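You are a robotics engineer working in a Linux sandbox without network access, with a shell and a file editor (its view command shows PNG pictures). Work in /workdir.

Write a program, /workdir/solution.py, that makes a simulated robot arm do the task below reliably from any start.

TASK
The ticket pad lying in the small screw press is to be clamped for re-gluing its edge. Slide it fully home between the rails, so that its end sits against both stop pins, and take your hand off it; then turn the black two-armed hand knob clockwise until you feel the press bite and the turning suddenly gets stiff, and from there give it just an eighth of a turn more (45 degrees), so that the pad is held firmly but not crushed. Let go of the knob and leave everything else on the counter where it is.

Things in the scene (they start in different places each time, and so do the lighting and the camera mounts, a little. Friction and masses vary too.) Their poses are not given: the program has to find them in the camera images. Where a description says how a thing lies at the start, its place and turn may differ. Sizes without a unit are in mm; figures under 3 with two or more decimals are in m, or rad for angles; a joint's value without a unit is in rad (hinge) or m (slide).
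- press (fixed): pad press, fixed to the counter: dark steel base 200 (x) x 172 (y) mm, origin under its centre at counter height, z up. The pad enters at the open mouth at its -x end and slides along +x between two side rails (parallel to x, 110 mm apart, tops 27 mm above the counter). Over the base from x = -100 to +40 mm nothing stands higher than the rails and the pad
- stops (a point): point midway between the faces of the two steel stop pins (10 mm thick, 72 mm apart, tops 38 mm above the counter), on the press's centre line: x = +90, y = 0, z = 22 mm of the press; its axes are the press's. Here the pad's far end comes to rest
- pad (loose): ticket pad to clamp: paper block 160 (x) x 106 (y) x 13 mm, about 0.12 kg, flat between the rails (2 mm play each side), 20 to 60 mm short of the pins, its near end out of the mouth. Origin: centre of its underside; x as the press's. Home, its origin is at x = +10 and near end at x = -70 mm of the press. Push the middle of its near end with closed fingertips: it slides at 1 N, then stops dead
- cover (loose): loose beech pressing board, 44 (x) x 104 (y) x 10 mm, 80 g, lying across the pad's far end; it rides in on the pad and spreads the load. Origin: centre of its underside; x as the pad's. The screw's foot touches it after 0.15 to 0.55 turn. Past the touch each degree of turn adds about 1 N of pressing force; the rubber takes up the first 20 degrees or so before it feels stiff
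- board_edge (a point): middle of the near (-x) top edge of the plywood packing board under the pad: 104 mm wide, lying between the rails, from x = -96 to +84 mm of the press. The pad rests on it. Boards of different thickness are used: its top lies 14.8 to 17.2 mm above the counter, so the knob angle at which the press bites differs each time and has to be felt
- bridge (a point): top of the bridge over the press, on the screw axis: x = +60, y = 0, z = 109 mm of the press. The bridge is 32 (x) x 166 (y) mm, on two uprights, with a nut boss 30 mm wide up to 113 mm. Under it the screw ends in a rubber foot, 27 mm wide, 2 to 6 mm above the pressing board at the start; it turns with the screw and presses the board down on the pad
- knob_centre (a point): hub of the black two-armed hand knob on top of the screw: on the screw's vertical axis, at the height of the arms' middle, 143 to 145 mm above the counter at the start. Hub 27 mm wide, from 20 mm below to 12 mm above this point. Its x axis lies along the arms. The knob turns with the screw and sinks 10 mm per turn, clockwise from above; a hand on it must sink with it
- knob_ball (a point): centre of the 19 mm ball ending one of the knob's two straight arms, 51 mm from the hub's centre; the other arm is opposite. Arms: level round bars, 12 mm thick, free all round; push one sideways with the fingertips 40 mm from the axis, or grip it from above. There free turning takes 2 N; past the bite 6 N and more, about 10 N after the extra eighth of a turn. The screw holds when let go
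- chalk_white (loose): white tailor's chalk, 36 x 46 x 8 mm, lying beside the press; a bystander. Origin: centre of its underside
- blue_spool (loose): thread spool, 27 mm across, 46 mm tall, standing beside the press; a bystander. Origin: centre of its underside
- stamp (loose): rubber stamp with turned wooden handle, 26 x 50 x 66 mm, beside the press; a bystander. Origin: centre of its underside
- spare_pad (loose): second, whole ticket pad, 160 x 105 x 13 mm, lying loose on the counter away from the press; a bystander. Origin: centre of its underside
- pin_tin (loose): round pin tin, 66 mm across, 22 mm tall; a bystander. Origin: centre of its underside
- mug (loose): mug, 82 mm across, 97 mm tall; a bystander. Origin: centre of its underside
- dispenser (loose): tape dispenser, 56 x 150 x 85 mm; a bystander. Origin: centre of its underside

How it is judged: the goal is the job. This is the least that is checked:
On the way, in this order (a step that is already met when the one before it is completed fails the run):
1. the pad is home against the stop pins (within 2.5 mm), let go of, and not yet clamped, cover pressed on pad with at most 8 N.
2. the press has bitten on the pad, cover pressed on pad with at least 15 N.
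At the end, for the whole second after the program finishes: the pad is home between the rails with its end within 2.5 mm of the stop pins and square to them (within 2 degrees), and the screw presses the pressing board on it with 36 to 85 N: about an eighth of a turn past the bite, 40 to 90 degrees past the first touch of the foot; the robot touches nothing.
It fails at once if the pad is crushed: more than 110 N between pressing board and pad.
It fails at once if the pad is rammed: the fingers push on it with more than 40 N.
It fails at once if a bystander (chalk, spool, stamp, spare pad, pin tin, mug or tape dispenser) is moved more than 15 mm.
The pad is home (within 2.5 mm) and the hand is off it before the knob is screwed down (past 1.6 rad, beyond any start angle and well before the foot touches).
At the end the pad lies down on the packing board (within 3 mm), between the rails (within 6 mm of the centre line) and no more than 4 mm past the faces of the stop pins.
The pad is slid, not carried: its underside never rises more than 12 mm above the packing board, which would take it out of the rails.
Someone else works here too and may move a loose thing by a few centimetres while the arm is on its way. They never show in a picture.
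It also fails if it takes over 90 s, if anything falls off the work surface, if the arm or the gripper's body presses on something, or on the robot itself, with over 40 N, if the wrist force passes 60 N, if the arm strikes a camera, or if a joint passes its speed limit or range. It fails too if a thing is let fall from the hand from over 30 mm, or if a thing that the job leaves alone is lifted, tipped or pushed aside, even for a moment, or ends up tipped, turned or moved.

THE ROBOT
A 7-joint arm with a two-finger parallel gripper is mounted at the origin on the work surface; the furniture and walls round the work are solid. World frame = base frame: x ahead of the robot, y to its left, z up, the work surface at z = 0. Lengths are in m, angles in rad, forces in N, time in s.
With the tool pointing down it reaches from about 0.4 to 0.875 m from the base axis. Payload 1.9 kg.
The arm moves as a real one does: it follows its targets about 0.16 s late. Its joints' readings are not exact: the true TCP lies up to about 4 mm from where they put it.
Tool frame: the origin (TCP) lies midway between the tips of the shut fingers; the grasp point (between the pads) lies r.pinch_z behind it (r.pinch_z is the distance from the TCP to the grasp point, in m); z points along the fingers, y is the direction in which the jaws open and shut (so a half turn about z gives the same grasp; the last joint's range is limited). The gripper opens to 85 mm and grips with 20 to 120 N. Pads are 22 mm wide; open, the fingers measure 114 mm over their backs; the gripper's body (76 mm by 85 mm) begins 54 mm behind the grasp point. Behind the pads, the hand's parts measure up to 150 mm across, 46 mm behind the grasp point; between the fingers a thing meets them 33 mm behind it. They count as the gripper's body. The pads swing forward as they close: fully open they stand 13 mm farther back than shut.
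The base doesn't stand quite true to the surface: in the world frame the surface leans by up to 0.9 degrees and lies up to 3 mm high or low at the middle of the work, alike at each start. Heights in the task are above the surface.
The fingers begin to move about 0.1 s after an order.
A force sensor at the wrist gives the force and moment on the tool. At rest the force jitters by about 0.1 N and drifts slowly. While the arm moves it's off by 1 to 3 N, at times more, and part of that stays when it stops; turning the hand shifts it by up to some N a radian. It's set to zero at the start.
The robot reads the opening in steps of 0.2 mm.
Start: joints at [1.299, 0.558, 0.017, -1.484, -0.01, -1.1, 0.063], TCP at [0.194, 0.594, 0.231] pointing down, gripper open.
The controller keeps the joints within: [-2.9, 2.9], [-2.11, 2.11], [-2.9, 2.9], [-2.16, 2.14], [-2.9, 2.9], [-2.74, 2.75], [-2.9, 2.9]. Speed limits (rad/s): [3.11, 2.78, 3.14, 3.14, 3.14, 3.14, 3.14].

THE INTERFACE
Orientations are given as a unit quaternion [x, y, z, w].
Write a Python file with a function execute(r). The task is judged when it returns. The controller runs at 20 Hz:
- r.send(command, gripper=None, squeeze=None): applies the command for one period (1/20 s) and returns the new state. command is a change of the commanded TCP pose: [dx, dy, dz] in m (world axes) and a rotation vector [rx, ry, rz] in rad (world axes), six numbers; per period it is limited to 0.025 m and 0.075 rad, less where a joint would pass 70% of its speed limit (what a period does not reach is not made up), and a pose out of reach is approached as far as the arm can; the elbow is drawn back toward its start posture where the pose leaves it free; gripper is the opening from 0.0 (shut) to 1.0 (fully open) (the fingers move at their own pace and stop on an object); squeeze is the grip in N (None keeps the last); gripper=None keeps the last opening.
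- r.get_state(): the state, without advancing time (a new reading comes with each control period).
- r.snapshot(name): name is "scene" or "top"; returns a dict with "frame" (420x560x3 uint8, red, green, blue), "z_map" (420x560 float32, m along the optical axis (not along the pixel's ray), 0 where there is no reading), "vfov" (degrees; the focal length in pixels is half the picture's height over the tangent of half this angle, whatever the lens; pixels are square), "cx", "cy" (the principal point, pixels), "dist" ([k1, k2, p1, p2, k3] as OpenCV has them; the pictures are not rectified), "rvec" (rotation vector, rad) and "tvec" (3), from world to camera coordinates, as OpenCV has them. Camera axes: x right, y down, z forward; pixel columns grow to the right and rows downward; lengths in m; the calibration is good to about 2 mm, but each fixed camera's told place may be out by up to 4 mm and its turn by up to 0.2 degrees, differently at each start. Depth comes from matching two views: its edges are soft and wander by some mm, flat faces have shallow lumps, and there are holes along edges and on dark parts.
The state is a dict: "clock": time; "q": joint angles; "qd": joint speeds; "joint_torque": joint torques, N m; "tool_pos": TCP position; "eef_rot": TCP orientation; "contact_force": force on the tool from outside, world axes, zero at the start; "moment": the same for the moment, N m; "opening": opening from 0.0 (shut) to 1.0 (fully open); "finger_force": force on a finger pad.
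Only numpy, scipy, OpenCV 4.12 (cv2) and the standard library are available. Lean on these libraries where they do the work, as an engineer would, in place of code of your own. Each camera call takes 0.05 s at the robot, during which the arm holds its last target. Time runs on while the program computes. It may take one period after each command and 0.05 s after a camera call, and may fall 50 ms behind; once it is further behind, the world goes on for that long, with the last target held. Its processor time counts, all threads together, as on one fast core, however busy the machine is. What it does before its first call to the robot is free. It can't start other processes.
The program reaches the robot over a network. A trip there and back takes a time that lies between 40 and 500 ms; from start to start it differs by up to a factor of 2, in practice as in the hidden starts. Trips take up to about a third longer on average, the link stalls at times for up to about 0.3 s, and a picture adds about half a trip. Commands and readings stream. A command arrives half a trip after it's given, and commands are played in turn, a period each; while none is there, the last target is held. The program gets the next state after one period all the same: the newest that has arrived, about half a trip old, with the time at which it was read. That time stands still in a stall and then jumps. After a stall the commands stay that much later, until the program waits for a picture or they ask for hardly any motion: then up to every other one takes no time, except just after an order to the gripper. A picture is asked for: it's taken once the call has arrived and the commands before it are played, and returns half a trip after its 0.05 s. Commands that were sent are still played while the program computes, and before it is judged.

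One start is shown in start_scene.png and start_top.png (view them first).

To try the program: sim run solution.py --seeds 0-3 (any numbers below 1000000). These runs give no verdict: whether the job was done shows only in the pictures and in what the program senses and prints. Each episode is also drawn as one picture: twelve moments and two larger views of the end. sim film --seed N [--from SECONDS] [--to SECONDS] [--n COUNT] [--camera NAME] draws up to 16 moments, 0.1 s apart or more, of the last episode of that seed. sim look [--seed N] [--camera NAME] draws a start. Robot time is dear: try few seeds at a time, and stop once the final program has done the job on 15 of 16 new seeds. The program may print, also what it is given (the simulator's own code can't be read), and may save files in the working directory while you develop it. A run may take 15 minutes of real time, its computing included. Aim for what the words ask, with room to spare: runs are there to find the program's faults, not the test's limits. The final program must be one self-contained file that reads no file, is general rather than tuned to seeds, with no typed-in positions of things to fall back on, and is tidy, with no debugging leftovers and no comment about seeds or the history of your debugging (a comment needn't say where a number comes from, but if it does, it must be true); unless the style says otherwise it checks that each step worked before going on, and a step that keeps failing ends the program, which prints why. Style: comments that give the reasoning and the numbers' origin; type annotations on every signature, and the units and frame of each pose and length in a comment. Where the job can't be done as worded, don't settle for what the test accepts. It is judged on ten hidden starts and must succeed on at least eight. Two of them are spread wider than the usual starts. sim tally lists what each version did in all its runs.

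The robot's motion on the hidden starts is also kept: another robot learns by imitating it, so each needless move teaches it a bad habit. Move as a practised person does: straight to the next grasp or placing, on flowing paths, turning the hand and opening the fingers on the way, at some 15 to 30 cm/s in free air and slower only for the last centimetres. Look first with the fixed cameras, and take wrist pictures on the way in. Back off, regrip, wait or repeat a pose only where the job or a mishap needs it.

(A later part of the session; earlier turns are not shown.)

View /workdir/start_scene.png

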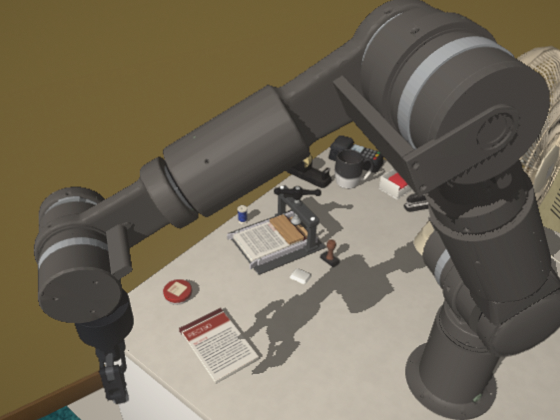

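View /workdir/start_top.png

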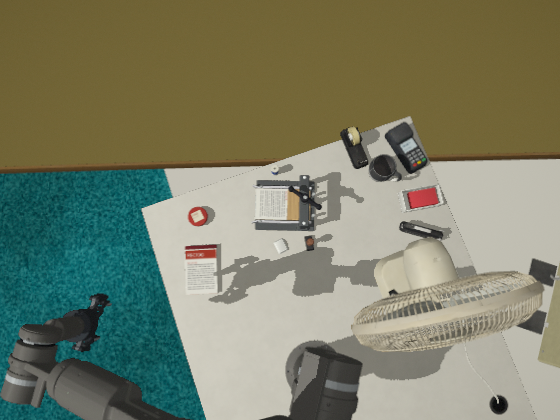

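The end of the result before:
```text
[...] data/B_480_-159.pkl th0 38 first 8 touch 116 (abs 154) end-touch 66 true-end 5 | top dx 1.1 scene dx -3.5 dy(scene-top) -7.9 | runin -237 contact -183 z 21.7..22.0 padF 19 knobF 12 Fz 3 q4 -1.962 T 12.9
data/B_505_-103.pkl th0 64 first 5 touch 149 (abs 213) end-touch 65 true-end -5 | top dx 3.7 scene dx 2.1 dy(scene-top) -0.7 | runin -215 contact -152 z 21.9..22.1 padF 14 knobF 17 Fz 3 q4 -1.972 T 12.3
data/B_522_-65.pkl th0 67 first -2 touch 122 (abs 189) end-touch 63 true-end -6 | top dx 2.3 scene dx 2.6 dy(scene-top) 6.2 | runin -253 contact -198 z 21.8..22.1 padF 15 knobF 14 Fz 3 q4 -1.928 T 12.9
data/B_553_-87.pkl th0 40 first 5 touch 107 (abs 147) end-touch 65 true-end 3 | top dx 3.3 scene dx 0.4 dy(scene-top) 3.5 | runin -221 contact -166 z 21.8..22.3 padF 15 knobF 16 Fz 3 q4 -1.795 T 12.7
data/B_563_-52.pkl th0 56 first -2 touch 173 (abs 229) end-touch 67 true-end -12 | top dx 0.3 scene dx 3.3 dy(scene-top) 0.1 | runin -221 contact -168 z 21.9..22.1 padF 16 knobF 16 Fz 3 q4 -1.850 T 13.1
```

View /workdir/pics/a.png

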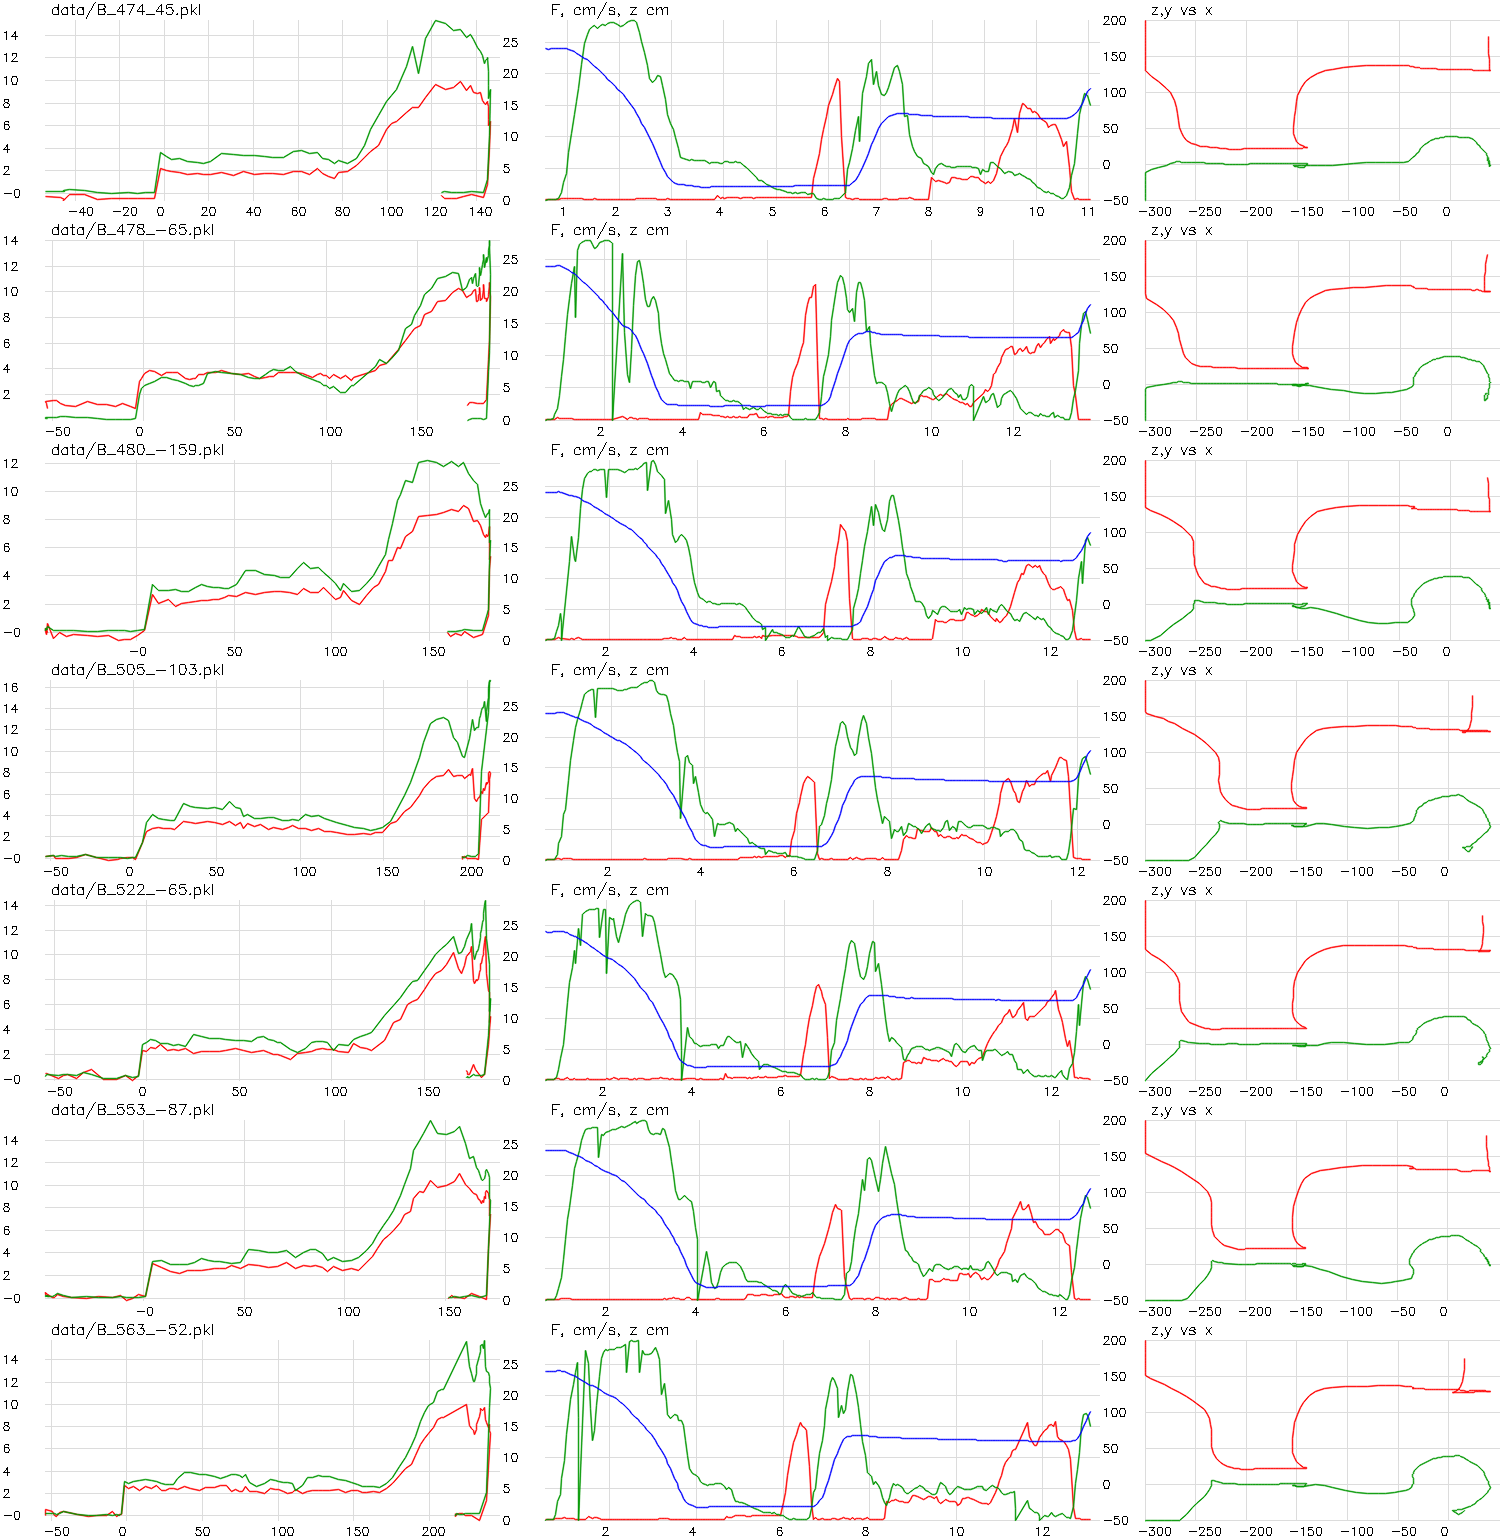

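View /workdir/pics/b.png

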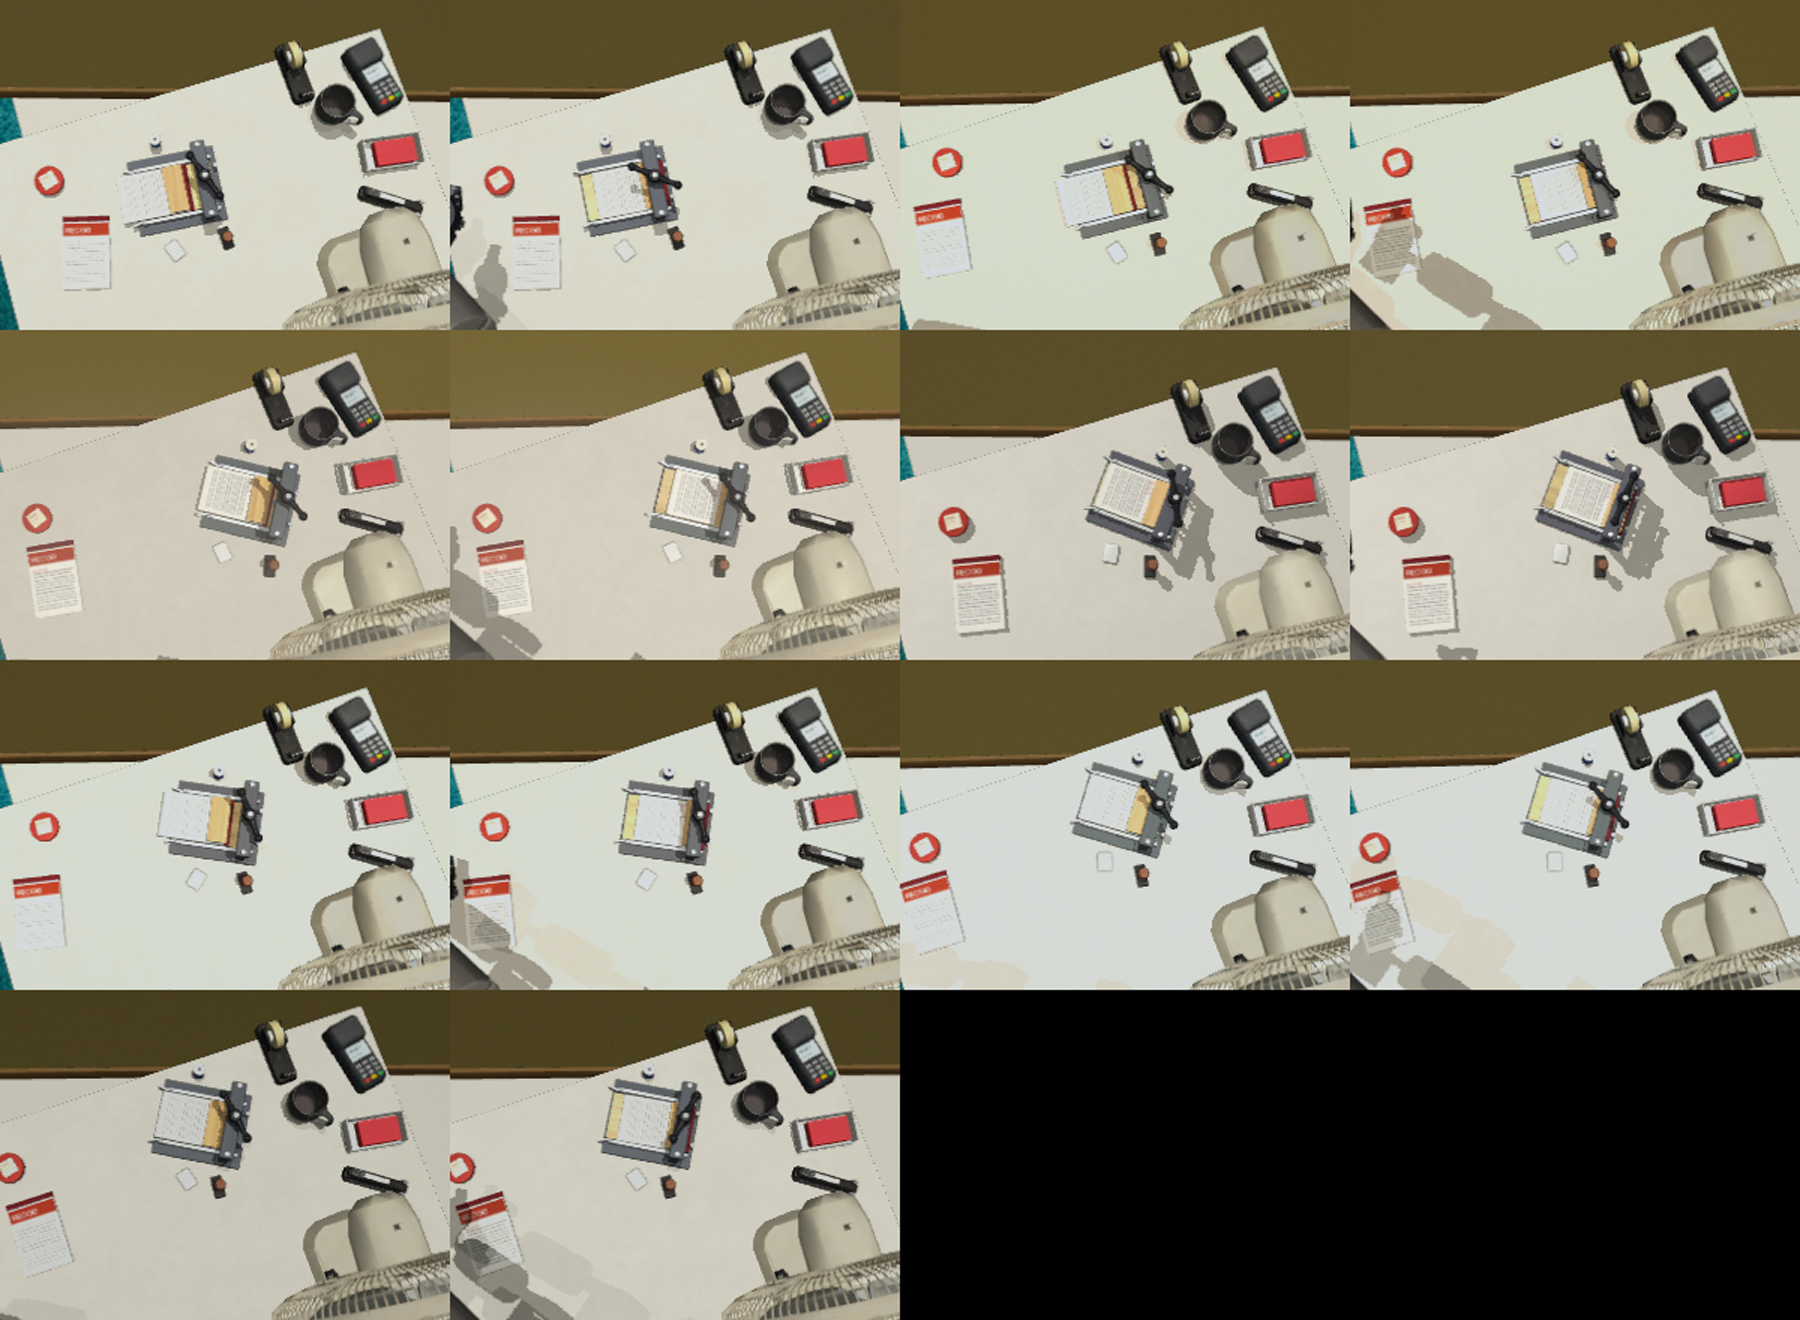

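```bash
cd /workdir; cat > a6.py <<'E'
import pickle,sys,glob;from plot import *
import solution as S
from scipy.spatial.transform import Rotation as Ro
class H:pass
X=np.arange(-60,60,1.);Y=[]
for f in sorted(glob.glob('data/[AB]_*.pkl')):
    d=pickle.load(open(f,'rb'));I=d['info'];C=S.Crank(S.Press(I['xy'],I['yaw'],S.BASE_LEVELLING),I['k']);o=[]
    for l in d['log']:
        h=H();h.state=l;h.attitude=Ro.from_quat(l['eef_rot']);h.side_force=lambda x:S.Hand.side_force(h,x)
        if l['tag'].startswith('tighten'):r=C.feel(h);C.turn=r[0];o.append(r)
    o=np.array(o);o=o[o[:,1]>.2]
    for n in range(5,len(o)):
        k=S.find_touch(o[:n,1],o[:n,2])
        if k is not None and o[n,1]>k+45*S.DEG:break
    y=np.interp(X,np.maximum.accumulate(o[:,1]-k)/S.DEG,o[:,2]);Y.append(y-y[:35].mean())
Y=np.array(Y);a=panel(X,[Y.mean(0),Y.min(0),Y.max(0)],'effort vs deg past knee',900,500)
d=pickle.load(open('data/fail.pkl','rb'));v=S.View(d['pics'][0]);p,c=S.fit_marks(v,S.find_press_roughly(v),S.MARKS,9*S.DEG);print(p,c)
y,x=np.mgrid[.11:-.11:500j,-.11:.11:500j];im=v.sample(v.grey,p.to_world(np.dstack([x,y,x*0+.144])))
cv2.imwrite('pics/a.png',np.hstack([a,np.dstack([im]*3).astype('u1')]))
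for f in ['data/fail.pkl']+sorted(glob.glob('data/[AB]_*.pkl')):
    v=S.View(pickle.load(open(f,'rb'))['pics'][0]);p,c=S.fit_marks(v,S.find_press_roughly(v),S.MARKS,9*S.DEG)
    an=np.arange(60,240)*S.DEG;al=np.linspace(.02,.055,12);xy=S.turned(S.grid(np.r_[-al,al],[0.]),an[:,None]);sh=S.uniform_filter1d(v.sample(v.grey,p.to_world(np.dstack([xy,xy[...,0]*0+.144]))).mean(1),9,mode='wrap')
    print(f,int(c),sh.argmin()+60,sh.min().round(),np.median(sh).round(),sh[np.abs((np.arange(180)-sh.argmin()+90)%180-90)>20].min().round())
E
python3 a6.py
```

View /workdir/pics/a.png

```text
Press(xy=array([ 0.50776091, -0.05253599]), yaw=np.float64(-1.6580627893946132), counter=array([ 0.00146761, -0.01040522,  0.00099358])) 62.21438217163086
data/fail.pkl 62 150 78.0 125.0 104.0
data/A_436_62.pkl 80 149 35.0 105.0 93.0
data/A_440_-16.pkl 91 160 53.0 118.0 97.0
data/A_486_-40.pkl 90 149 47.0 102.0 89.0
data/A_560_-58.pkl 92 122 39.0 129.0 95.0
data/B_474_45.pkl 84 111 41.0 140.0 96.0
data/B_478_-65.pkl 91 124 47.0 148.0 98.0
data/B_480_-159.pkl 77 142 61.0 128.0 110.0
data/B_505_-103.pkl 92 116 35.0 138.0 82.0
data/B_522_-65.pkl 87 113 45.0 135.0 95.0
data/B_553_-87.pkl 83 140 46.0 134.0 97.0
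data/B_563_-52.pkl 82 124 37.0 121.0 78.0
```

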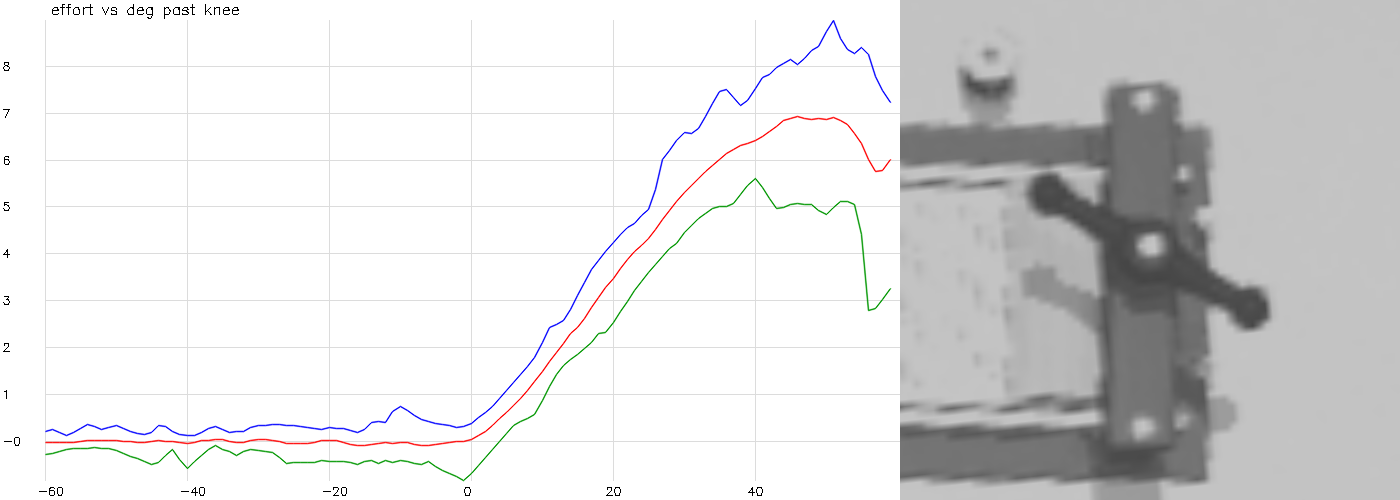

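```bash
cd /workdir; python3 - <<'E'
s=open('solution.py').read()
def rep(a,b):
    global s
    assert s.count(a)==1,a
    s=s.replace(a,b)
rep("    if shade.min() > 0.6 * np.median(shade):\n","    if shade.min() > 0.85 * np.median(shade):  # the black arms give about 0.3 to 0.6\n")
rep("up to 8 mm off","up to 7 mm off")
rep("# bright bolt heads on the bridge, measured in the top pictures","# bright bolt heads on the bridge, estimated from the pictures")
rep('''    if contrast < 25:
''','''    if contrast < MARK_CONTRAST:
''')
rep("contrast > 25 and","contrast > MARK_CONTRAST and")
rep('''[0, 0, CAP_Z]])
''','''[0, 0, CAP_Z]])
MARK_CONTRAST = 25.0  # grey levels; the marks show 60 and more, also in washed-out pictures
''')
rep('''    # Straight back first, since the joints' friction takes up the first 10 mm of a reversal; then
    # up outside the knob's sweep, and in level, so the tips never come down onto an arm.''','''    # Well back first, as the arm is still sprung against the pad and would drag its end up; then
    # up outside the knob's sweep, and in level, so the tips never come down onto an arm.''')
rep('''    return Press(xy, press.yaw, BASE_LEVELLING), knob_angle, run_in
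''','''    return Press(xy, press.yaw, BASE_LEVELLING), knob_angle, run_in


def look(robot: Any) -> tuple[Press, float, float]:
    """What survey() returns; fresh pictures are taken if a pair cannot be read."""
    for _ in range(3):
        try:
            return survey(robot.snapshot("top"), robot.snapshot("scene"))
        except Failed as failure:
            print(failure)
    raise Failed("the press could not be made out in three looks")
''')
rep('survey(r.snapshot("top"), r.snapshot("scene"))','look(r)')
rep('''    way_in = [[run_in - 0.025, 0, 0.15]''','''    way_in = [[run_in - 0.025, 0, 0.15]''')
rep("# Come in high, over the bystanders, and round off into the push.","# Come in high, over the bystanders, and round off into the push (m, press frame).")
rep("    x, _, z = press.from_world(hand.target)\n","    x, _, z = press.from_world(hand.target)  # m, press frame; the ways are in the world frame\n")
rep("    home = PAD_HOME_X - TIP_HALF_X\n","    home = PAD_HOME_X - TIP_HALF_X  # m, press frame, as are x and felt_x: the TCP with the pad home\n")
rep("    gap = 0.050\n","    gap = 0.050  # m between the fingertips and the pad\n")
rep("        lead = 0.005 + 0.5 * max(home - 0.007 - felt_x, 0.0)\n        speed = np.clip(1.8 * (home - x), 0.012, PUSH_SPEED)","        lead = 0.005 + 0.5 * max(home - 0.007 - felt_x, 0.0)  # m\n        speed = np.clip(1.8 * (home - x), 0.012, PUSH_SPEED)  # m/s, easing off toward the pins")
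rep('''        x = press.from_world(hand.target)[0]
        if past''','''        # Correct the height by a third of the pad's thickness or so (m, press frame) and try again.
        x = press.from_world(hand.target)[0]
        if past''')
rep("        middle = hand.state[\"tool_pos\"] - hand.attitude.apply([0, 0, CRANK_DEPTH])\n","        middle = hand.state[\"tool_pos\"] - hand.attitude.apply([0, 0, CRANK_DEPTH])  # m, world frame\n")
rep("    off, behind = (","    # Two places (m, world frame) back along the circle.\n    off, behind = (")
open('solution.py','w').write(s)
E
python3 - <<'E'
import sys;sys.path.insert(0,'/workdir')
import pickle,solution as S
d=pickle.load(open('/workdir/data/fail.pkl','rb'));print(S.survey(*d['pics'][:2]))
E
(sed 's/^PUSH_Z = 0.022/PUSH_Z = 0.0145/' solution.py) > low.py; (sed 's/^PUSH_Z = 0.022/PUSH_Z = 0.0315/' solution.py) > high.py; sim run low.py --seeds 6; sim run high.py --seeds 6
```

```text
(Press(xy=array([ 0.50659461, -0.0488202 ]), yaw=np.float64(-1.6580627893946132), counter=array([-0.0016, -0.0085, -0.0025])), 2.6179938779914944, -0.22500000000000003)
seed 6: ran (16.86 s, 0.05 s of it while the program computed)
  peaks (forces smoothed over 0.04 s; joint_speed as a share of its limit): {'wrist_N': 46.63, 'joint_speed': 0.21}
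  printed:
    the push is stopped 23 mm short of home
    the push is stopped 22 mm short of home
    pad home, +0.9 mm from where the cameras put the stop
    bite after 150 degrees; the effort rose from 1.8 to 9.4 N
    pad clamped, hand clear
seed 6 drawn, picture: /workdir/pics/film_22_6.png
1 run
seed 6: ran (20.93 s, 0.05 s of it while the program computed)
  peaks (forces smoothed over 0.04 s; joint_speed as a share of its limit): {'wrist_N': 18.96, 'joint_speed': 0.2}
  printed:
    the fingertips pass over the pad
    pad home, +2.6 mm from where the cameras put the stop
    bite after 152 degrees; the effort rose from 2.2 to 9.0 N
    pad clamped, hand clear
seed 6 drawn, picture: /workdir/pics/film_23_6.png
1 run
```

```bash
cd /workdir; sim run solution.py --seeds 1000-1007 | grep -v drawn
```

```text
seed 1000: ran (14.04 s, 0.07 s of it while the program computed)
  peaks (forces smoothed over 0.04 s; joint_speed as a share of its limit): {'wrist_N': 19.12, 'joint_speed': 0.2}
  printed:
    pad home, -0.9 mm from where the cameras put the stop
    bite after 144 degrees; the effort rose from 2.8 to 9.2 N
    pad clamped, hand clear
seed 1001: ran (13.84 s, 0.07 s of it while the program computed)
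  peaks (forces smoothed over 0.04 s; joint_speed as a share of its limit): {'wrist_N': 21.57, 'joint_speed': 0.28}
  printed:
    pad home, -6.8 mm from where the cameras put the stop
    bite after 143 degrees; the effort rose from 2.3 to 9.1 N
    pad clamped, hand clear
seed 1002: ran (14.62 s, 0.07 s of it while the program computed)
  peaks (forces smoothed over 0.04 s; joint_speed as a share of its limit): {'wrist_N': 16.67, 'joint_speed': 0.21}
  printed:
    pad home, -2.7 mm from where the cameras put the stop
    bite after 201 degrees; the effort rose from 2.2 to 10.2 N
    pad clamped, hand clear
seed 1003: ran (13.59 s, 0.07 s of it while the program computed)
  peaks (forces smoothed over 0.04 s; joint_speed as a share of its limit): {'wrist_N': 18.31, 'joint_speed': 0.24}
  printed:
    pad home, -0.2 mm from where the cameras put the stop
    bite after 140 degrees; the effort rose from 2.7 to 8.8 N
    pad clamped, hand clear
seed 1004: ran (15.31 s, 0.07 s of it while the program computed)
  peaks (forces smoothed over 0.04 s; joint_speed as a share of its limit): {'wrist_N': 19.11, 'joint_speed': 0.21}
  printed:
    pad home, -2.2 mm from where the cameras put the stop
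    bite after 203 degrees; the effort rose from 2.4 to 8.6 N
    pad clamped, hand clear
seed 1005: ran (13.3 s, 0.05 s of it while the program computed)
  peaks (forces smoothed over 0.04 s; joint_speed as a share of its limit): {'wrist_N': 18.71, 'joint_speed': 0.25}
  printed:
    pad home, -2.8 mm from where the cameras put the stop
    bite after 159 degrees; the effort rose from 2.8 to 10.4 N
    pad clamped, hand clear
seed 1006: ran (14.41 s, 0.07 s of it while the program computed)
  peaks (forces smoothed over 0.04 s; joint_speed as a share of its limit): {'wrist_N': 15.79, 'joint_speed': 0.19}
  printed:
    pad home, +0.9 mm from where the cameras put the stop
    bite after 171 degrees; the effort rose from 2.4 to 8.1 N
    pad clamped, hand clear
seed 1007: ran (12.84 s, 0.06 s of it while the program computed)
  peaks (forces smoothed over 0.04 s; joint_speed as a share of its limit): {'wrist_N': 11.84, 'joint_speed': 0.17}
  printed:
    pad home, -5.3 mm from where the cameras put the stop
    bite after 175 degrees; the effort rose from 2.5 to 7.8 N
    pad clamped, hand clear
8 run
```

```bash
cd /workdir; sim run solution.py --seeds 1008-1015 | grep -v drawn; python3 - <<'E'
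import cv2,glob,numpy as np
fs=sorted(glob.glob('/workdir/pics/film_*_10[01][0-9].png'),key=lambda f:f[-8:]);print(len(fs),cv2.imread(fs[0]).shape)
T=[]
for f in fs:
    im=cv2.imread(f);a=cv2.resize(im[790:1030,720:1000],None,fx=1.6,fy=1.6,interpolation=cv2.INTER_CUBIC);cv2.putText(a,f[-8:-4],(5,20),0,.7,(0,255,255),2);T.append(a)
cv2.imwrite('/workdir/pics/a.png',np.vstack([np.hstack(T[i:i+4]) for i in range(0,16,4)]))
E
```

View /workdir/pics/a.png

```text
seed 1008: ran (13.85 s, 0.06 s of it while the program computed)
  peaks (forces smoothed over 0.04 s; joint_speed as a share of its limit): {'wrist_N': 18.44, 'joint_speed': 0.29}
  printed:
    pad home, -0.5 mm from where the cameras put the stop
    bite after 161 degrees; the effort rose from 3.6 to 9.2 N
    pad clamped, hand clear
seed 1009: ran (13.09 s, 0.06 s of it while the program computed)
  peaks (forces smoothed over 0.04 s; joint_speed as a share of its limit): {'wrist_N': 15.67, 'joint_speed': 0.21}
  printed:
    pad home, -1.0 mm from where the cameras put the stop
    bite after 141 degrees; the effort rose from 2.3 to 9.9 N
    pad clamped, hand clear
seed 1010: ran (13.13 s, 0.05 s of it while the program computed)
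  peaks (forces smoothed over 0.04 s; joint_speed as a share of its limit): {'wrist_N': 16.11, 'joint_speed': 0.31}
  printed:
    pad home, +0.5 mm from where the cameras put the stop
    bite after 162 degrees; the effort rose from 0.5 to 6.1 N
    pad clamped, hand clear
seed 1011: ran (14.11 s)
  peaks (forces smoothed over 0.04 s; joint_speed as a share of its limit): {'wrist_N': 13.24, 'joint_speed': 0.15}
  printed:
    pad home, +4.1 mm from where the cameras put the stop
    bite after 150 degrees; the effort rose from 2.2 to 8.6 N
    pad clamped, hand clear
seed 1012: ran (13.71 s, 0.07 s of it while the program computed)
  peaks (forces smoothed over 0.04 s; joint_speed as a share of its limit): {'wrist_N': 19.59, 'joint_speed': 0.28}
  printed:
    pad home, -2.6 mm from where the cameras put the stop
    bite after 165 degrees; the effort rose from 2.3 to 8.2 N
    pad clamped, hand clear
seed 1013: ran (13.37 s, 0.07 s of it while the program computed)
  peaks (forces smoothed over 0.04 s; joint_speed as a share of its limit): {'wrist_N': 15.68, 'joint_speed': 0.21}
  printed:
    pad home, -2.6 mm from where the cameras put the stop
    bite after 138 degrees; the effort rose from 2.6 to 8.4 N
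    pad clamped, hand clear
seed 1014: ran (13.73 s, 0.07 s of it while the program computed)
  peaks (forces smoothed over 0.04 s; joint_speed as a share of its limit): {'wrist_N': 21.1, 'joint_speed': 0.29}
  printed:
    pad home, -1.9 mm from where the cameras put the stop
    bite after 134 degrees; the effort rose from 4.6 to 11.9 N
    pad clamped, hand clear
seed 1015: ran (13.9 s)
  peaks (forces smoothed over 0.04 s; joint_speed as a share of its limit): {'wrist_N': 20.81, 'joint_speed': 0.2}
  printed:
    pad home, -1.9 mm from where the cameras put the stop
    bite after 134 degrees; the effort rose from 2.8 to 9.8 N
    pad clamped, hand clear
8 run
16 (1125, 1200, 3)
```

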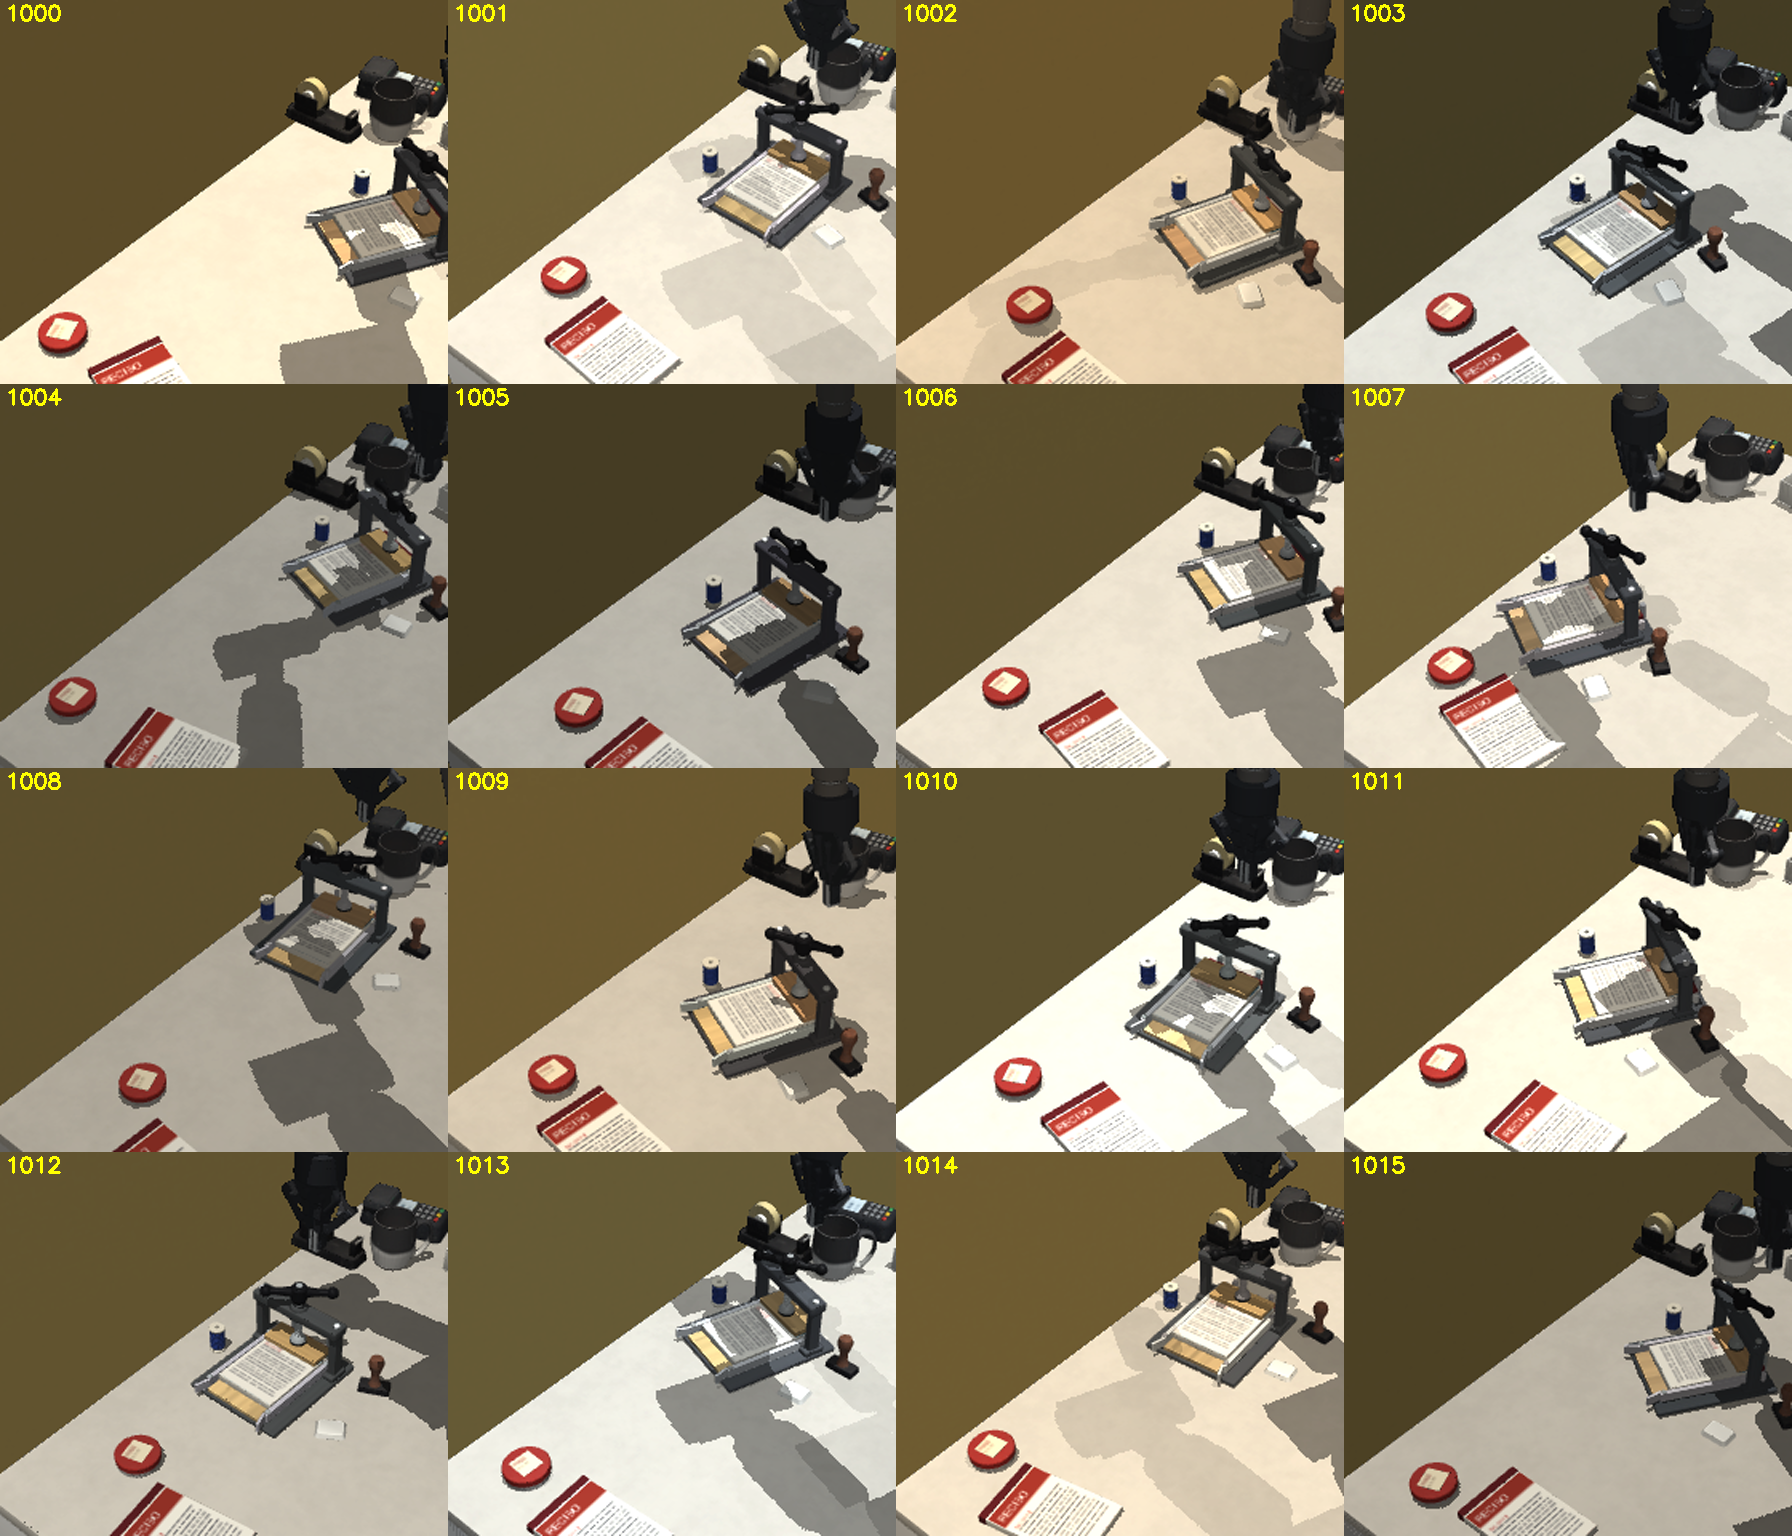

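```bash
cd /workdir; sim film --seed 1007 --from 0 --to 6 --n 12; sim tally; python3 -m pyflakes solution.py 2>/dev/null; sed -n 215,440p solution.py
```

```text
picture: /workdir/pics/part_0_1007.png
version 1, cap.py: 6 runs, on seeds 0-5; peak wrist force 0 N, highest fall 0 mm, largest shift of a thing to be left alone 0 mm
version 2, exp1.py: 3 runs, on seeds 0-2; peak wrist force 60 N, highest fall 5 mm, largest shift of a thing to be left alone 0 mm
version 3, dev.py: 4 runs, on seeds 0-3; peak wrist force 22 N, highest fall 0 mm, largest shift of a thing to be left alone 0 mm
version 4, dev.py: 8 runs, on seeds 4-11; peak wrist force 23 N, highest fall 0 mm, largest shift of a thing to be left alone 0 mm
version 5, low.py: 1 runs, on seeds 6; peak wrist force 47 N, highest fall 0 mm, largest shift of a thing to be left alone 0 mm
version 6, high.py: 1 runs, on seeds 6; peak wrist force 19 N, highest fall 0 mm, largest shift of a thing to be left alone 0 mm
version 7, solution.py as it stands: 16 runs, on seeds 1000-1015; peak wrist force 22 N, highest fall 0 mm, largest shift of a thing to be left alone 0 mm
    # be shifted as well: keep 45 mm from it, as far as 15 mm left behind the pad allows.
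    gap = 0.050  # m between the fingertips and the pad
    for offset in np.linspace(-0.04, 0.04, 5):
        blocked = (profile(offset, 0.010) > tall) & (xs < pad_end - 0.030)
        if blocked.any():
            gap = min(gap, pad_end - xs[blocked.argmax()] - 2 * TIP_HALF_X - 0.045)
    return float(pad_end - max(gap, 0.015) - TIP_HALF_X)


def survey(top_shot: dict[str, Any], scene_shot: dict[str, Any]) -> tuple[Press, float, float]:
    """The press's pose, the knob's angle (rad) and the run-in's x (m), both in the press frame."""
    top, scene = View(top_shot), View(scene_shot)
    press, contrast = fit_marks(top, find_press_roughly(top), MARKS, 9 * DEG)
    if contrast < MARK_CONTRAST:
        raise Failed("the bolts on the press's bridge cannot be made out")
    knob_angle, run_in = find_knob_angle(top, press), find_run_in(top, press)
    # Each camera's told pose is some mm out, so average the two. From the side only the nearer
    # bolt shows well; if it is hidden too, the top camera has to do alone.
    depth = press.to_world(MARKS[:2]) @ cv2.Rodrigues(scene_shot["rvec"])[0][2]
    from_side, contrast = fit_marks(scene, press, MARKS[[depth.argmin()]], 0.0)
    agrees = contrast > MARK_CONTRAST and np.linalg.norm(from_side.xy - press.xy) < 0.015
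    xy = (press.xy + from_side.xy) / 2 if agrees else press.xy
    return Press(xy, press.yaw, BASE_LEVELLING), knob_angle, run_in


def look(robot: Any) -> tuple[Press, float, float]:
    """What survey() returns; fresh pictures are taken if a pair cannot be read."""
    for _ in range(3):
        try:
            return survey(robot.snapshot("top"), robot.snapshot("scene"))
        except Failed as failure:
            print(failure)
    raise Failed("the press could not be made out in three looks")


# ================================ Moving ================================

class Hand:
    """Streams TCP poses (m, world frame) to the robot and keeps its newest state."""

    def __init__(self, robot: Any) -> None:
        self.robot = robot
        self.state = robot.get_state()
        self.target = np.array(self.state["tool_pos"])
        self.attitude = Rotation.from_quat(self.state["eef_rot"])
        self.gripper_order: float | None = 0.0  # shut; goes out once, with the first move

    def step(self, target: np.ndarray, attitude: Rotation | None = None) -> None:
        """Command this pose (m, world frame) for one period."""
        attitude = self.attitude if attitude is None else attitude
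        change = np.concatenate([target - self.target, (attitude * self.attitude.inv()).as_rotvec()])
        self.state = self.robot.send(change, gripper=self.gripper_order)
        self.target, self.attitude, self.gripper_order = target, attitude, None

    def glide(self, via: ArrayLike, end_speed: float = 0.0, attitude: Rotation | None = None) -> None:
        """From rest, follow the spline with these control points (m, world frame) and leave its
        end at end_speed (m/s). The hand takes the attitude (world frame) in the first 80%."""
        control = np.vstack([self.target, via])
        degree = min(3, len(control) - 1)
        knots = np.pad(np.linspace(0, 1, len(control) - degree + 1), degree, mode="edge")
        spline, u = BSpline(knots, control, degree), np.linspace(0, 1, 200)
        path, tangent = spline(u), spline(u, 1)
        lengths = np.linalg.norm(np.diff(path, axis=0), axis=1)
        s = np.concatenate([[0], np.cumsum(lengths)])
        bend = (np.linalg.norm(np.cross(tangent, spline(u, 2)), axis=1)
                / np.maximum(np.linalg.norm(tangent, axis=1), 1e-6) ** 3)  # 1/m
        # Squared speed: capped in bends, then by what can be reached from, or shed before, each cap.
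        cap = np.minimum(TRAVEL_SPEED ** 2, ACCELERATION / np.maximum(bend, 1e-6))
        cap[0], cap[-1] = 0.0, end_speed ** 2
        speed = np.sqrt((cap + 2 * ACCELERATION * np.abs(s[:, None] - s)).min(axis=1))
        times = np.concatenate([[0], np.cumsum(2 * lengths / (speed[1:] + speed[:-1]))])
        start = self.attitude
        turn = np.zeros(3) if attitude is None else (attitude * start.inv()).as_rotvec()
        # The turn's peak rate is 1.5 times its mean; keep that under 1.3 rad/s (the limit is 1.5).
        duration = max(times[-1], 1.5 * np.linalg.norm(turn) / 1.3 / 0.8)
        for share in np.linspace(0, 1, int(np.ceil(duration / PERIOD)) + 1)[1:]:
            eased = min(share / 0.8, 1.0)
            self.step(spline(np.interp(share * times[-1], times, u)),
                      Rotation.from_rotvec(turn * eased ** 2 * (3 - 2 * eased)) * start)

    def side_force(self, height: float) -> np.ndarray:
        """Force (N, world frame) across the fingers, for a contact this far (m) behind the TCP.

        It is taken from the moment, which over this lever is several times steadier than the
        sensor's force reading and does not share its offset."""
        return np.cross(self.state["moment"], self.attitude.apply([0, 0, 1])) / (SENSOR_TO_TCP - height)


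def attitude_for(hand: Hand, press: Press, places: np.ndarray) -> Rotation:
    """Attitude (world frame) for working at these places (m, world frame): fingers down, jaws
    across the rails. Close to the base the wrist leans outward so the elbow stays in range."""
    x_axis = hand.attitude.apply([1, 0, 0])
    yaw = press.yaw + np.pi * np.round((np.arctan2(x_axis[1], x_axis[0]) - press.yaw) / np.pi)
    radius = np.hypot(places[:, 0], places[:, 1])
    lack = np.sqrt(ELBOW_SPAN ** 2 - (places[:, 2] + WRIST_TO_TCP - SHOULDER_Z) ** 2) - radius
    worst = lack.argmax()
    lean = np.arcsin(max(lack[worst], 0.0) / WRIST_TO_TCP)
    axis = np.cross([0, 0, 1], places[worst]) / radius[worst]
    return Rotation.from_rotvec(lean * axis) * Rotation.from_euler("xz", [np.pi, yaw])


# ================================ The pad ================================

def push_until_stopped(hand: Hand, press: Press, height: float) -> float | None:
    """Push along the centre line at this height (m, press frame). Returns how far (m) past their
    expected place the fingertips were stopped, or None if nothing stopped them."""
    home = PAD_HOME_X - TIP_HALF_X  # m, press frame, as are x and felt_x: the TCP with the pad home
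    forward = np.append(turned(np.array([1.0, 0.0]), press.yaw), 0.0)
    x, pressed = press.from_world(hand.target)[0], 0
    deadline = hand.state["clock"] + 12.0
    while hand.state["clock"] < deadline:
        felt_x = press.from_world(hand.state["tool_pos"])[0]
        # Two readings running, so that the first tap on the pad does not count.
        pressed = pressed + 1 if -hand.side_force(0.003) @ forward > STOP_FORCE else 0
        if pressed == 2:
            return float(felt_x - home)
        if felt_x > home + STOP_WINDOW:
            return None
        # The arm gives about 3.5 N per mm. Leading the newest reading by no more than 5 mm near
        # the pins keeps the push to about 20 N, however late that reading is.
        lead = 0.005 + 0.5 * max(home - 0.007 - felt_x, 0.0)  # m
        speed = np.clip(1.8 * (home - x), 0.012, PUSH_SPEED)  # m/s, easing off toward the pins
        x = max(x, min(x + speed * PERIOD, felt_x + lead))
        hand.step(press.to_world([x, 0, height]))
    raise Failed("the arm does not follow the push on the pad")


def slide_pad_home(hand: Hand, press: Press, run_in: float) -> Press:
    """Push the pad home from x = run_in (m, press frame). Returns the press's pose as felt."""
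    height = PUSH_Z
    line = press.to_world(grid([run_in - 0.015, PAD_HOME_X], [0.0], [height]))
    # Come in high, over the bystanders, and round off into the push (m, press frame).
    way_in = [[run_in - 0.025, 0, 0.15], [run_in - 0.012, 0, 0.05], [run_in - 0.010, 0, height],
              [run_in + 0.006, 0, height]]
    hand.glide(press.to_world(way_in), PUSH_SPEED, attitude_for(hand, press, line))
    if hand.state["opening"] > 0.05:
        raise Failed("the fingers did not shut")
    for tries_left in (2, 1, 0):
        past = push_until_stopped(hand, press, height)
        if past is not None and past > -STOP_WINDOW:
            print(f"pad home, {past * 1000:+.1f} mm from where the cameras put the stop")
            return replace(press, xy=press.to_world([past, 0, 0])[:2])
        # Correct the height by a third of the pad's thickness or so (m, press frame) and try again.
        x = press.from_world(hand.target)[0]
        if past is None:
            why, height = "the fingertips pass over the pad", height - 0.004
            way_back = [[x, 0, 0.06], [run_in, 0, 0.06], [run_in, 0, height]]
        else:
            why, height = f"the push is stopped {-past * 1000:.0f} mm short of home", height + 0.003
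            way_back = [[x - 0.020, 0, height]]
        print(why)
        hand.glide(press.to_world(way_back if tries_left else way_back[:1]))
    raise Failed("the pad would not go home in three tries")


# ================================ The knob ================================

class Crank:
    """The fingertips' way round the screw. A 'turn' is an angle (rad) clockwise from the place
    the pushed arm had at the start."""

    def __init__(self, press: Press, knob_angle: float) -> None:
        self.press = press
        self.knob_angle = knob_angle  # rad, press frame: the pushed arm at the start
        self.turn = -58 * DEG  # the fingers' commanded turn; they meet the arm near -32 degrees
        # Outline of the shut fingertips (m, tool frame).
        outline = grid(np.linspace(-1, 1, 17), np.linspace(-1, 1, 17), [0.0])
        self.outline = outline[np.abs(outline).max(axis=1) == 1] * [TIP_HALF_X, TIP_HALF_Y, 0]

    def place(self, turn: float, attitude: Rotation, radius: float = CRANK_RADIUS) -> np.ndarray:
        """TCP position (m, world frame) that puts the fingers at this turn and radius (m)."""
        xy = turned(np.array([radius, 0.0]), self.knob_angle - turn)
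        return self.press.to_world([*xy, KNOB_Z - SINK * turn]) + attitude.apply([0, 0, CRANK_DEPTH])

    def turn_of(self, points: np.ndarray) -> np.ndarray:
        """Turns at which points (m, press frame) lie, within half a round of the commanded turn."""
        turn = self.knob_angle - np.arctan2(points[..., 1], points[..., 0])
        return self.turn + (turn - self.turn + np.pi) % (2 * np.pi) - np.pi

    def feel(self, hand: Hand) -> tuple[float, float, float]:
        """From the newest reading: the fingers' turn, the turn of an arm that touches them, and
        the torque resisting it, as a force (N) at 40 mm from the axis."""
        middle = hand.state["tool_pos"] - hand.attitude.apply([0, 0, CRANK_DEPTH])  # m, world frame
        # The arm rolls round the fingertips' corners, so its lead on them varies by some degrees.
        outline = self.press.from_world(middle + hand.attitude.apply(self.outline))
        radius = np.maximum(np.hypot(outline[:, 0], outline[:, 1]), 2 * BAR_RADIUS)
        cosine = (radius ** 2 + BALL_DISTANCE ** 2 - BALL_RADIUS ** 2) / (2 * radius * BALL_DISTANCE)
        half_width = np.maximum(np.arcsin(BAR_RADIUS / radius), np.arccos(np.minimum(cosine, 1.0)))
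        arm_turn = (self.turn_of(outline) + half_width).max()
        # Torque about the screw axis: rubbing along the arm and the contact's place drop out.
        lever = middle - self.press.to_world([0, 0, KNOB_Z])
        fingers = hand.attitude.apply([0, 0, 1])
        torque = np.cross(lever, hand.side_force(CRANK_DEPTH)) + fingers * (hand.state["moment"] @ fingers)
        return float(self.turn_of(self.press.from_world(middle))), float(arm_turn), torque[2] / 0.040


def find_touch(turns: np.ndarray, efforts: np.ndarray) -> float | None:
    """The turn (rad) at which the foot touched, or None while the press has not bitten.

    The effort (N) is level while the screw runs free and climbs evenly from the touch on, at
    about 0.14 N a degree. Fitting that knee does not depend on the friction or the sensor's zero."""
    knees = np.arange(turns[0] + 15 * DEG, turns[-1] - 10 * DEG, 0.5 * DEG)
    if len(knees) == 0:
        return None
    ramps = np.maximum(turns - knees[:, None], 0.0)
    ramps -= ramps.mean(axis=1, keepdims=True)
    slopes = ramps @ efforts / (ramps ** 2).sum(axis=1)
    best = (slopes * np.abs(ramps @ efforts)).argmax()
    # A rise of 2 N is several times the scatter of free turning; drift is far less steep than this.
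    bitten = slopes[best] * (turns[-1] - knees[best]) > 2.0 and slopes[best] > 0.05 / DEG
    return float(knees[best]) if bitten else None


def tighten(hand: Hand, crank: Crank) -> None:
    """Crank on to an eighth of a turn past the bite."""
    turns: list[float] = []  # rad: the arm's turn at each reading
    efforts: list[float] = []  # N at 40 mm from the axis, for each of those
    touch, met, clock = None, False, hand.state["clock"]
    deadline = clock + 25.0
    while clock < deadline:
        finger_turn, arm_turn, effort = crank.feel(hand)
        load = np.linalg.norm(hand.side_force(CRANK_DEPTH))
        met = met or load > 1.2  # N; free turning takes 2
        if load > 35.0:  # N; the wrist may bear 60
            raise Failed("the knob is jammed")
        # Use fresh readings from when the fingers are surely on the arm until the hand slows
```

View /workdir/pics/part_0_1007.png

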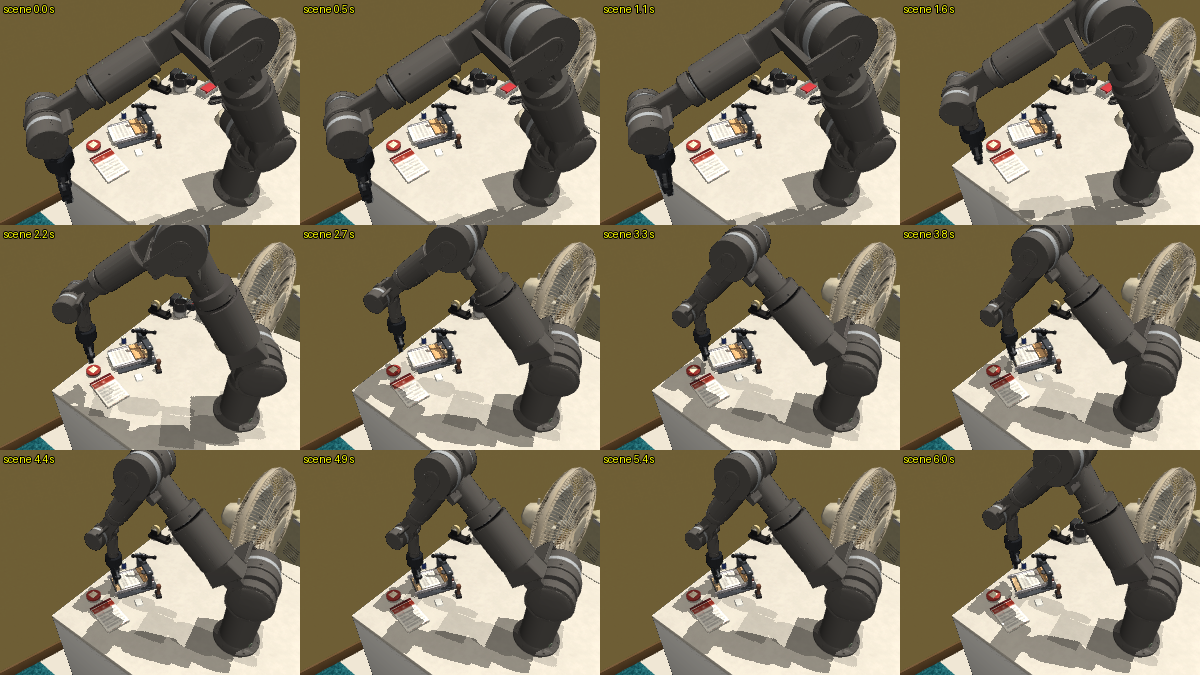

